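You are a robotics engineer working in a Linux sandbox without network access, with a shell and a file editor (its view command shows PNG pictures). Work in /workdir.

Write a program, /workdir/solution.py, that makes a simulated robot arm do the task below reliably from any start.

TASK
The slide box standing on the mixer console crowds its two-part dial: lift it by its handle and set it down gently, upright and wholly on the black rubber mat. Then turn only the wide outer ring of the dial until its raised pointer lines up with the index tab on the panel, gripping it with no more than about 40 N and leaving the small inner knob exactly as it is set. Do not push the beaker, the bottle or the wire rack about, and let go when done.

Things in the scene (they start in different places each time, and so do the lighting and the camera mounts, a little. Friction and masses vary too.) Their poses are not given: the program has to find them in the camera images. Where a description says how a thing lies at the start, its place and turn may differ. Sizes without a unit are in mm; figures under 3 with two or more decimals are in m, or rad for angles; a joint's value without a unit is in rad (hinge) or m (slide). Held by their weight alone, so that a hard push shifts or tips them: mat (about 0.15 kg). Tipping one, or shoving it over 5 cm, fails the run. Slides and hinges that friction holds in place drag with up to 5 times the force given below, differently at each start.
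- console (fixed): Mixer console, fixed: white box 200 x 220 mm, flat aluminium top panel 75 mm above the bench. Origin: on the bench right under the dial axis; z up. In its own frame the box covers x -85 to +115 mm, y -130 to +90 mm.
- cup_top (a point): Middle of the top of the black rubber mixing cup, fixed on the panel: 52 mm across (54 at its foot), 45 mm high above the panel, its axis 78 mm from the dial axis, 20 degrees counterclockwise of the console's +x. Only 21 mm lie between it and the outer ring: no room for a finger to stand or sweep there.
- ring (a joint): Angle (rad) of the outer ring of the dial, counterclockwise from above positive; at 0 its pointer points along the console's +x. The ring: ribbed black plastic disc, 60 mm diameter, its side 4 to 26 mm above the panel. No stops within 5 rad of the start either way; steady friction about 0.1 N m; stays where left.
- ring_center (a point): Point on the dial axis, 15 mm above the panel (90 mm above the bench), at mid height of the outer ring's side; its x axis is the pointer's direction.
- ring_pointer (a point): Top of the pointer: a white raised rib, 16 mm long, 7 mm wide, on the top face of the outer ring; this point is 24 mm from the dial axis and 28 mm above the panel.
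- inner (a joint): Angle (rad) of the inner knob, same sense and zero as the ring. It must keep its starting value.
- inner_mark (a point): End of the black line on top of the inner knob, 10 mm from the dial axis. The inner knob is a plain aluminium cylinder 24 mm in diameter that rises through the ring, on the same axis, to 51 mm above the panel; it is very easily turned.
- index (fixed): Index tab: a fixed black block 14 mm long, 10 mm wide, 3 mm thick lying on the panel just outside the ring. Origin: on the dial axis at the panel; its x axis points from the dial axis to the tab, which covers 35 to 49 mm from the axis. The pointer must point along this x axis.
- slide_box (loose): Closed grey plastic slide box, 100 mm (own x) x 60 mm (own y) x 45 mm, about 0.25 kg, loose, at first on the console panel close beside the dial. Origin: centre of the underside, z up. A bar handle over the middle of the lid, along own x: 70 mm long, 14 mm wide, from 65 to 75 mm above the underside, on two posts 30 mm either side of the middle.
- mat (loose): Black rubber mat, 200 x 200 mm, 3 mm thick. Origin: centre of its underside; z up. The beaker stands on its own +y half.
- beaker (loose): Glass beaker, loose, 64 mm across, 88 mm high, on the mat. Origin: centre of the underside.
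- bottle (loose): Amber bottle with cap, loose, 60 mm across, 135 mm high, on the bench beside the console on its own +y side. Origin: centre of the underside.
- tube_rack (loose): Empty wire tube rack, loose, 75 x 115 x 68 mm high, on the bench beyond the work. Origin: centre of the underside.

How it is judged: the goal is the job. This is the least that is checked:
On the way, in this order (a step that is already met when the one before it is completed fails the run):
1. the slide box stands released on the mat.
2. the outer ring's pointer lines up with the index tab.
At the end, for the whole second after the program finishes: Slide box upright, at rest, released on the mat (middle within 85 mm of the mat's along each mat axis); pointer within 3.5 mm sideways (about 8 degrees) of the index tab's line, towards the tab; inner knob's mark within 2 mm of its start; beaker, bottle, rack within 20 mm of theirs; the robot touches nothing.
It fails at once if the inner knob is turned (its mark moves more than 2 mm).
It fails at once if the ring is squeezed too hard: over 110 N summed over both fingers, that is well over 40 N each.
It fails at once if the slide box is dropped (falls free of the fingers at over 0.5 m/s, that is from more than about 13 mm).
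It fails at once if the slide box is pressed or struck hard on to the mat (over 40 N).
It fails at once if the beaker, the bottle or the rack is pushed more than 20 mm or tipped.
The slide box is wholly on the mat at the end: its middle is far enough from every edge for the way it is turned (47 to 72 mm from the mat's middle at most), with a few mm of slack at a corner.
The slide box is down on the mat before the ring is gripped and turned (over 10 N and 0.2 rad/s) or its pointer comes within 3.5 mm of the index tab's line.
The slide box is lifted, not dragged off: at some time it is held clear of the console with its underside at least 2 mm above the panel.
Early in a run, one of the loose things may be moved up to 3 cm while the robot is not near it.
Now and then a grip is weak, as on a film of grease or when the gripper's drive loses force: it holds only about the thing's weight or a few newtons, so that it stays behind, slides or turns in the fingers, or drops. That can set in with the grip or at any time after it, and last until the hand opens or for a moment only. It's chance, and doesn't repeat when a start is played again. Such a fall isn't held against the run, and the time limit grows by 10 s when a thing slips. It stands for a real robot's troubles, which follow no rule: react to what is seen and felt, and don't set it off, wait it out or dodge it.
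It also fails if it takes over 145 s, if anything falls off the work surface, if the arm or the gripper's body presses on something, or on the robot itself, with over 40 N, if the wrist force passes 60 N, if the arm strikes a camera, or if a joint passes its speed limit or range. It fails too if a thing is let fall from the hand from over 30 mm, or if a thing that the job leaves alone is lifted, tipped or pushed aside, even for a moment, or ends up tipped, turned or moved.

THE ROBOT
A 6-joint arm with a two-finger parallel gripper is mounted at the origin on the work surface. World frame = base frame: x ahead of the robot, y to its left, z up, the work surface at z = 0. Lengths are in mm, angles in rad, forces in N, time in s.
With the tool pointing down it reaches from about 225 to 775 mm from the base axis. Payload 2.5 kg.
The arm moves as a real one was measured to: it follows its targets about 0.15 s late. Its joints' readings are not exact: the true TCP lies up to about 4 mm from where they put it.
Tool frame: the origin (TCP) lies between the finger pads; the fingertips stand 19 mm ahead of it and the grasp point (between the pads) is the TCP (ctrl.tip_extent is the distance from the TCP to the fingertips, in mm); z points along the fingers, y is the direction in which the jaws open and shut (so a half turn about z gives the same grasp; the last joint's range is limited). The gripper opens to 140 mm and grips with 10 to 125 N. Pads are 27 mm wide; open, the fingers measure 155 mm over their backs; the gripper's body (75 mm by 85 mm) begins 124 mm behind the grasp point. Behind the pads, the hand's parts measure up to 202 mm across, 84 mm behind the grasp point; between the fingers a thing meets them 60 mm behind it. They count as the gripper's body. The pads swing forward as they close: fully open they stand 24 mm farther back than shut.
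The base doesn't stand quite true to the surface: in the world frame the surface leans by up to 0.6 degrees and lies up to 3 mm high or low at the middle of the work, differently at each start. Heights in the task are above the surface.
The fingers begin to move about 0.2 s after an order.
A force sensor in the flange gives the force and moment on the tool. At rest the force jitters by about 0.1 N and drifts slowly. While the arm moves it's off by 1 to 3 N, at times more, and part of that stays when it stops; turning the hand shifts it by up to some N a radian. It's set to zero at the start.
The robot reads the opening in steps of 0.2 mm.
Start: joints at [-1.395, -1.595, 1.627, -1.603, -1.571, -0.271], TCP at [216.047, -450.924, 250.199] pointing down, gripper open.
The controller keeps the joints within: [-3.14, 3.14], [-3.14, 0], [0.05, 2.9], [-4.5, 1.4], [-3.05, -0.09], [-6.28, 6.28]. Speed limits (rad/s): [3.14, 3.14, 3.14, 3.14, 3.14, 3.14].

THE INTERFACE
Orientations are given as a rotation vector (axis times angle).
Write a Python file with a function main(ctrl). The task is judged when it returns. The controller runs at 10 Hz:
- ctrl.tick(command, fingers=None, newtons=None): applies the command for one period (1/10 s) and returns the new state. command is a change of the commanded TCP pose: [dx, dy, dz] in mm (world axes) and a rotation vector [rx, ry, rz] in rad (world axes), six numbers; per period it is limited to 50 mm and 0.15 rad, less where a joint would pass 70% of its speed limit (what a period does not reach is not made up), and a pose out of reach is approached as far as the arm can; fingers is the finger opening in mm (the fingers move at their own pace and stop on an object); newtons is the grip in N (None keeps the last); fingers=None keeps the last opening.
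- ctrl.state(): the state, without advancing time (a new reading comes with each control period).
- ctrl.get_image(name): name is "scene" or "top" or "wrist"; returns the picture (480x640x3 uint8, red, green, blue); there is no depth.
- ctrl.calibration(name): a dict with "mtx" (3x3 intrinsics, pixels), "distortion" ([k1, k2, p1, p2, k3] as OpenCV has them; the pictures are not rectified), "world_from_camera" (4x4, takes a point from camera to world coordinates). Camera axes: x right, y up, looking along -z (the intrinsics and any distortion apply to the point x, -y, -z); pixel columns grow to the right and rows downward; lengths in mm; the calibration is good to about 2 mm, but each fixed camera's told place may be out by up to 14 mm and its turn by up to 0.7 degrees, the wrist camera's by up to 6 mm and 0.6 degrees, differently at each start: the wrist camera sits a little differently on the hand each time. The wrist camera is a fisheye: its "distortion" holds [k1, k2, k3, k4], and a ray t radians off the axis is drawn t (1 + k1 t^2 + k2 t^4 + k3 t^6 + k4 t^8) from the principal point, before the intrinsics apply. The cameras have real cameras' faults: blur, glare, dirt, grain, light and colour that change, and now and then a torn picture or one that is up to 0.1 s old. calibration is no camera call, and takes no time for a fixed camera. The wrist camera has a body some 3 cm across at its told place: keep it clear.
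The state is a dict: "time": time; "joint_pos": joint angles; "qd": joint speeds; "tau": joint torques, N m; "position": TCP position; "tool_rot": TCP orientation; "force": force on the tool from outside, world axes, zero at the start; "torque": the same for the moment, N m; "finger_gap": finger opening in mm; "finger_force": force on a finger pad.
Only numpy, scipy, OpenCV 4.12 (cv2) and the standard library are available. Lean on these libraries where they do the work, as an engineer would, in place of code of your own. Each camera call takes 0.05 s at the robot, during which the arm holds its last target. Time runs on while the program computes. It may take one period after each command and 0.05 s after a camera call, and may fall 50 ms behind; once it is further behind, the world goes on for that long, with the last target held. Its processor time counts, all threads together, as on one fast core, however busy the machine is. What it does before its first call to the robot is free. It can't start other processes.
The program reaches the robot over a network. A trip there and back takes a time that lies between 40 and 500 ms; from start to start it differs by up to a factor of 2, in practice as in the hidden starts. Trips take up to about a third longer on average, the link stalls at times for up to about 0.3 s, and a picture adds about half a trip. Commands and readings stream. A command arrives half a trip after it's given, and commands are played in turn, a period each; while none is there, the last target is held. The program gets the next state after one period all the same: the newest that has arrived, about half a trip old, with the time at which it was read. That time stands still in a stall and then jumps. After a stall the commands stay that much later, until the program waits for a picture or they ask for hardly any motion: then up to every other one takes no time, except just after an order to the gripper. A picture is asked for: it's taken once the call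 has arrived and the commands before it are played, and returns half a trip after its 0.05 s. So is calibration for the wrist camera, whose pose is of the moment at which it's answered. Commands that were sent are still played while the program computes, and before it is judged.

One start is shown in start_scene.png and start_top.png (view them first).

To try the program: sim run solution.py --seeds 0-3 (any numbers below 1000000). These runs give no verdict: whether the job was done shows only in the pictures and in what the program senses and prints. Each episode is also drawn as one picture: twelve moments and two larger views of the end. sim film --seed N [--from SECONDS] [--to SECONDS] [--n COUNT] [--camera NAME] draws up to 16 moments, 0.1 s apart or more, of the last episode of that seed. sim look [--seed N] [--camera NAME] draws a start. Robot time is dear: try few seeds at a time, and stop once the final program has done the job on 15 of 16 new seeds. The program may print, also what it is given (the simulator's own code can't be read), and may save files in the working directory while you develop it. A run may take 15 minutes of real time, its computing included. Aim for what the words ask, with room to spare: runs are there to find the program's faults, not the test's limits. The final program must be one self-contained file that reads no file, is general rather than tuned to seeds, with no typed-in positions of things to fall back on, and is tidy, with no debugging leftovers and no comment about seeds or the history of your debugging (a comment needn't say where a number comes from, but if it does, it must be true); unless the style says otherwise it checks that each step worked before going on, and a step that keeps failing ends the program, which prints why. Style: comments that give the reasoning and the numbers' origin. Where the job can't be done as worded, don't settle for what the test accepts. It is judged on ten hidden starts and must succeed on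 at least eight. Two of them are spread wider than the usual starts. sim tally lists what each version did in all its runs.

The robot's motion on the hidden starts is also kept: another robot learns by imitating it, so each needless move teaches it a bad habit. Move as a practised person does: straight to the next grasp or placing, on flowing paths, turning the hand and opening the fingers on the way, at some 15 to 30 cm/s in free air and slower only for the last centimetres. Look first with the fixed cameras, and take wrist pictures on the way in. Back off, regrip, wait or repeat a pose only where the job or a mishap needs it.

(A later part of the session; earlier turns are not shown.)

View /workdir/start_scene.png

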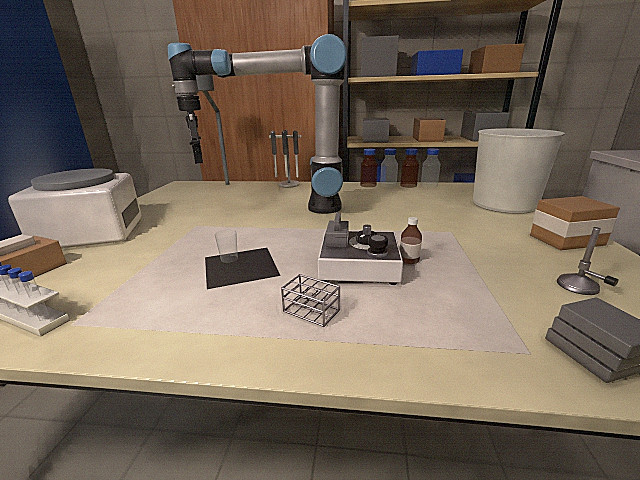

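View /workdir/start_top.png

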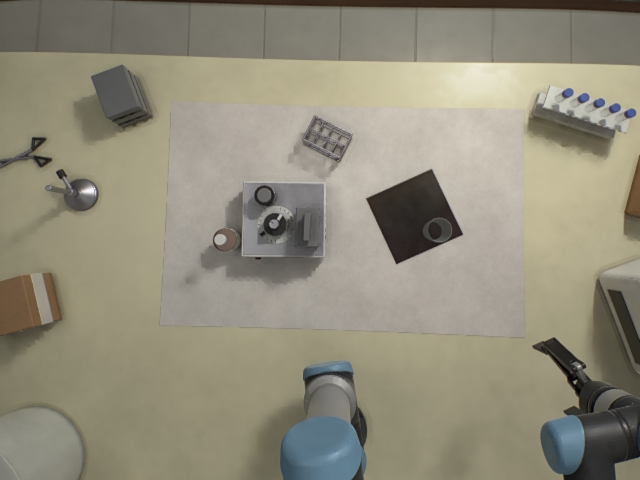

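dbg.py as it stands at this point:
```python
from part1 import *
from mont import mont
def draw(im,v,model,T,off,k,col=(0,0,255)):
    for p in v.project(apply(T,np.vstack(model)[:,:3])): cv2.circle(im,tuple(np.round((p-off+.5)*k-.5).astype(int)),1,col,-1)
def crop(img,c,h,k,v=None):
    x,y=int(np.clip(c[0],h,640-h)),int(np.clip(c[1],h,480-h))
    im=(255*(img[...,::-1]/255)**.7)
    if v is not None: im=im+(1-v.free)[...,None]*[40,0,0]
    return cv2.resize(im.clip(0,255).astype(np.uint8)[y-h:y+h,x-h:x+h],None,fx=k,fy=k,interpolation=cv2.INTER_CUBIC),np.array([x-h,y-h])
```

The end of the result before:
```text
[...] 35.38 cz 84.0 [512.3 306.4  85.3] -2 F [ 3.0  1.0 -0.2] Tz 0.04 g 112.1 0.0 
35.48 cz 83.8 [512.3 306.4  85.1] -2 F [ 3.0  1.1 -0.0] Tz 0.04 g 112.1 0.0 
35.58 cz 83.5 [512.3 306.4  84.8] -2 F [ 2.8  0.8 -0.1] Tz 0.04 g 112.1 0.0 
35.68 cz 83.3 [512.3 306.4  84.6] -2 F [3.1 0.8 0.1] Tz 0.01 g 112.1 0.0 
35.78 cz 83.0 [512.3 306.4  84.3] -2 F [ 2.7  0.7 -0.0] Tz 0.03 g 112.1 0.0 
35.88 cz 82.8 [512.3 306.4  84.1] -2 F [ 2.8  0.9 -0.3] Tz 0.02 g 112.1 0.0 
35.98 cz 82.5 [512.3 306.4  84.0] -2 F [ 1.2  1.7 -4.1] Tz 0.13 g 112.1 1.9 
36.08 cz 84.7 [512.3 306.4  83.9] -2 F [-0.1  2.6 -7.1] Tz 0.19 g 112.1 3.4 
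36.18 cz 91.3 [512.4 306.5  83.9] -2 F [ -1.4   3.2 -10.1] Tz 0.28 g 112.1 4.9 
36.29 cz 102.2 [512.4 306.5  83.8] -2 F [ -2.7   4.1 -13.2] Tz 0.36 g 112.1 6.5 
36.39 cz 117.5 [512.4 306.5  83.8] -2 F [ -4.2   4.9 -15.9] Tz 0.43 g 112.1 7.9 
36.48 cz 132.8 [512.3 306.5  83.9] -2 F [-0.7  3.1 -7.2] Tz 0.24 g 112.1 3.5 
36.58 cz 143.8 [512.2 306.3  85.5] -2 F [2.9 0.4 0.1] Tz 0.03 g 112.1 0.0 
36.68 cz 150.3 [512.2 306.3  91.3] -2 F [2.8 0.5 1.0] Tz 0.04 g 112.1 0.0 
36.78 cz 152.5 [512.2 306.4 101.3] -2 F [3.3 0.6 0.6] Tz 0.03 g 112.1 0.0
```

```bash
cd /workdir; cat > pics.py <<'E'
from dbg import *; import pickle,sys
ims=[]
for f in sys.argv[1:]:
    d=pickle.load(open(f,'rb'))
    for p in [p for p in d['pics'] if p['n']=='wrist'][1:]:
        im=crop(p['img'],(300,240),150,2)[0]; cv2.putText(im,'%.1f'%p['state']['time'],(5,20),0,.7,(0,255,255),2); ims.append(im)
mont(ims,3,'m.png')
E
python3 pics.py $(ls d/r_*|tail -1)
```

View /workdir/m.png

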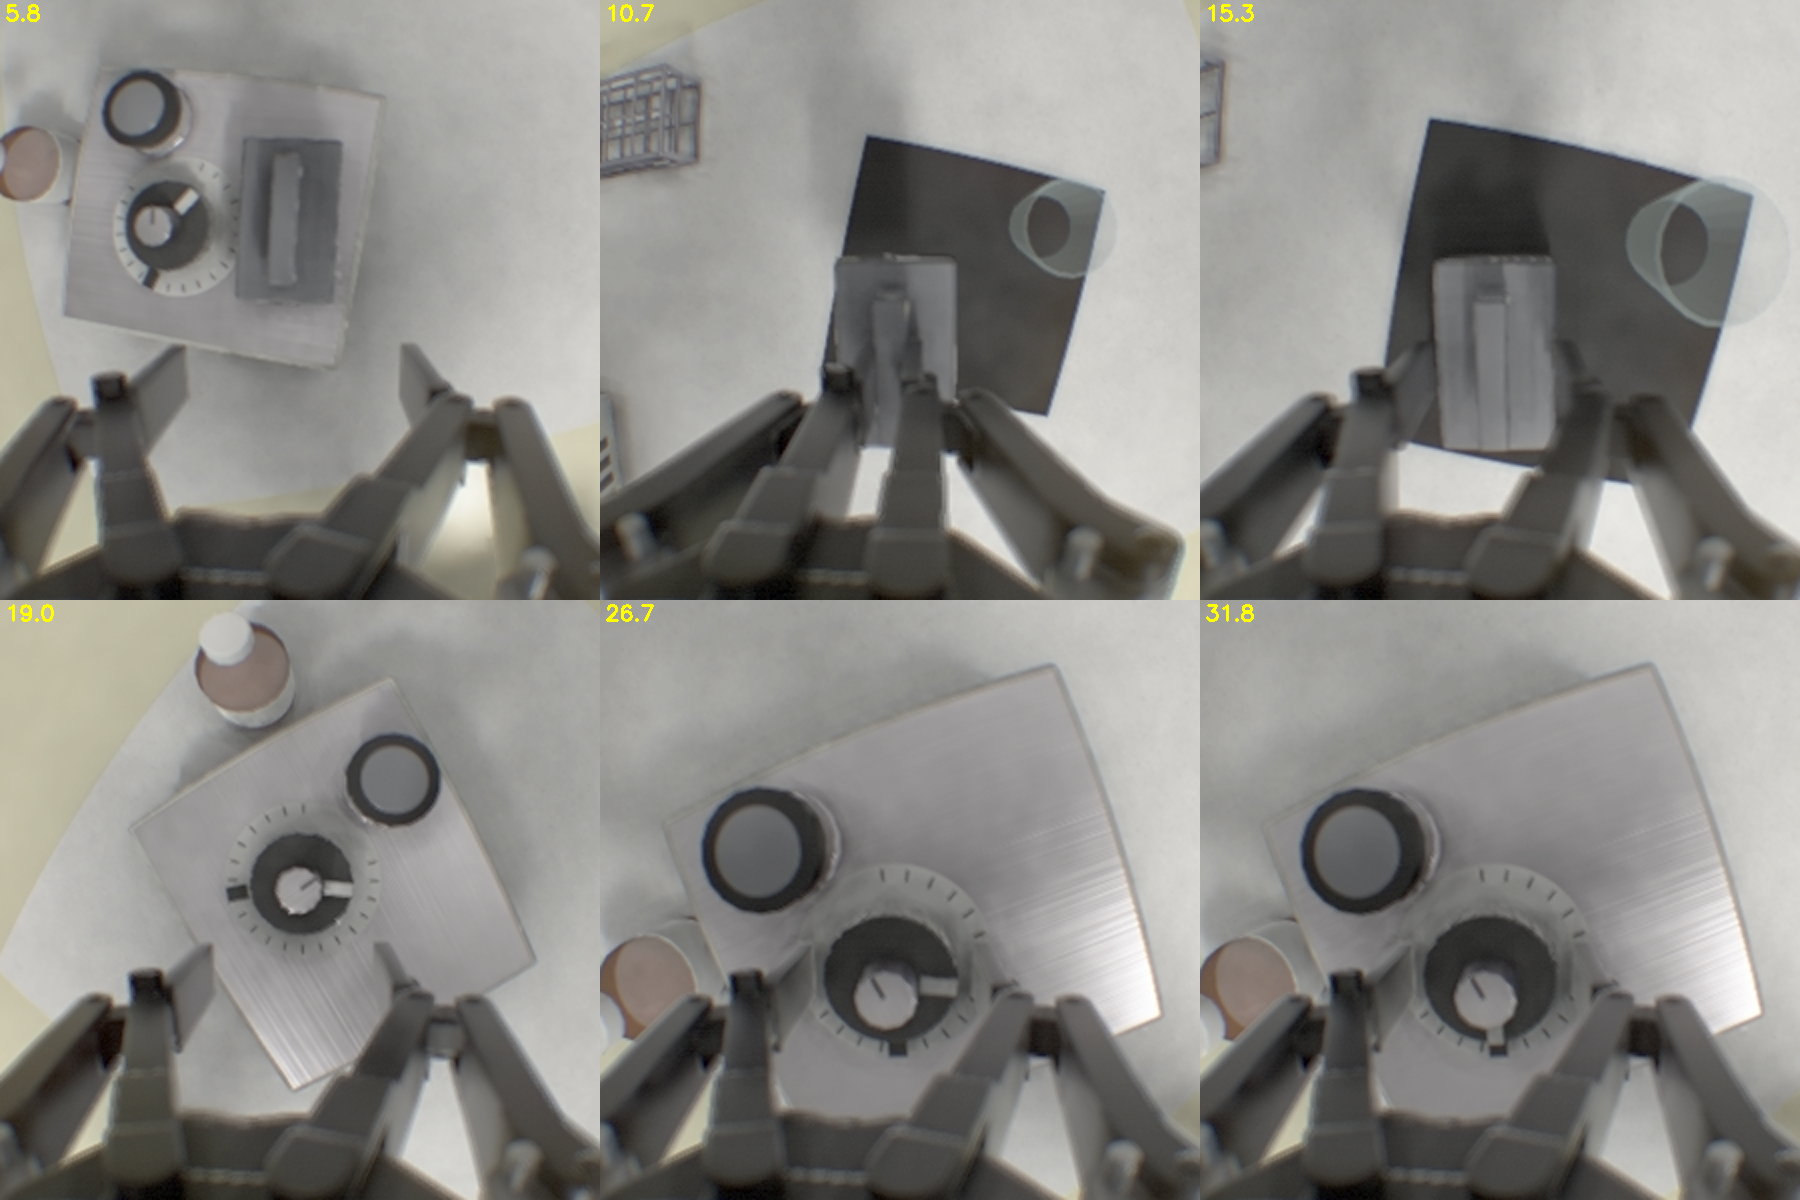

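```bash
cd /workdir; cat > rv.py <<'E'
from dbg import *; import pickle,glob
np.set_printoptions(precision=2,suppress=True,linewidth=200)
def load(f):
    d=pickle.load(open(f,'rb')); tool=lambda s:frame(s['position'],s['tool_rot'])
    M0=np.linalg.inv(tool(d['s0']))@d['cal']['wrist']['world_from_camera']; W=[p for p in d['pics'] if p['n']=='wrist']
    M,s=find_mount(View(W[0]['img'],d['cal']['wrist'],M0,True),140); V=[]
    for p in W[1:]:
        v=View(p['img'],d['cal']['wrist'],tool(p['state'])@M,True); v.hide_hand(tool(p['state']),p['state']['finger_gap']); v.img=p['img']; v.state=p['state']; v.tool=tool(p['state']); V.append(v)
    d['M']=M-M0
    return d,V
E
cat > t4.py <<'E'
from rv import *
d,V=load(sorted(glob.glob('d/r_*'))[-1]); ims=[]
for v in V[1:3]:
    m,_=find_mat(v,(583,-213),30,3.,np.arange(.9,1.2,.05)); m,_=fit_pose(v,mat_model(),m,10); print(m)
    p=np.r_[v.tool[:3,3]-[0,0,76],np.arctan2(v.tool[1,0],v.tool[0,0])]
    for pol in (0,-1): b,s=fit_pose(v,box_model(v.eye(p),pol),p,10); print('box',b-p,s)
    k=np.array([609.,-283]); eye=v.pose[:2,3]-k; near=np.arctan2(eye[1],eye[0])
    for rf in (24,25,26,27,28,29,30):
        for rt in (30,32,34):
            mod=[arc(0,rf,0,-1,near,1.3),arc(0,rt,88,-1,near,2)]
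            pl=Plan(v.within(apply(level(m),np.vstack(rectangle(np.full(2,93.),0,0))[:,:3])),k,14,35,1.); s=pl.score(mod,m[2]); print(rf,rt,round(s.max(),2),pl.places[np.unravel_index(s.argmax(),s.shape)],end=' | ')
        print()
    im,o=crop(v.img,(340,240),110,4,v); draw(im,v,box_model(v.eye(b),0),level(b),o,4); ims.append(im)
mont(ims,2,'m.png')
E
python3 t4.py
```

View /workdir/m.png

```text
[ 583.05 -212.8     4.99    1.09]
box [ 1.19 -1.16  4.34  0.01] 0.6222222222222222
box [ 0.96 -1.29  5.51  0.02] 0.5888888888888889
24 30 0.59 [ 610. -281.] | 24 32 0.61 [ 611. -284.] | 24 34 0.57 [ 612. -282.] | 
25 30 0.58 [ 610. -282.] | 25 32 0.63 [ 611. -284.] | 25 34 0.55 [ 611. -285.] | 
26 30 0.51 [ 610. -282.] | 26 32 0.63 [ 610. -284.] | 26 34 0.59 [ 610. -286.] | 
27 30 0.42 [ 610. -283.] | 27 32 0.61 [ 611. -285.] | 27 34 0.6 [ 610. -286.] | 
28 30 0.37 [ 611. -275.] | 28 32 0.57 [ 611. -285.] | 28 34 0.6 [ 610. -286.] | 
29 30 0.37 [ 611. -275.] | 29 32 0.46 [ 611. -285.] | 29 34 0.57 [ 610. -287.] | 
30 30 0.35 [ 611. -276.] | 30 32 0.35 [ 611. -285.] | 30 34 0.53 [ 610. -287.] | 
[ 583.09 -212.36    4.95    1.09]
box [-1.83  0.62  0.31  0.  ] 0.7379310344827587
box [-1.83  0.84 -0.8  -0.  ] 0.8068965517241379
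24 30 0.55 [ 611. -282.] | 24 32 0.53 [ 610. -284.] | 24 34 0.43 [ 613. -282.] | 
25 30 0.54 [ 611. -282.] | 25 32 0.58 [ 610. -284.] | 25 34 0.46 [ 610. -285.] | 
26 30 0.48 [ 610. -282.] | 26 32 0.6 [ 610. -284.] | 26 34 0.54 [ 610. -286.] | 
27 30 0.35 [ 610. -282.] | 27 32 0.57 [ 610. -284.] | 27 34 0.57 [ 610. -286.] | 
28 30 0.27 [ 611. -270.] | 28 32 0.53 [ 610. -285.] | 28 34 0.56 [ 610. -287.] | 
29 30 0.28 [ 612. -269.] | 29 32 0.42 [ 610. -285.] | 29 34 0.55 [ 610. -287.] | 
30 30 0.29 [ 612. -270.] | 30 32 0.28 [ 607. -290.] | 30 34 0.48 [ 610. -287.] |
```

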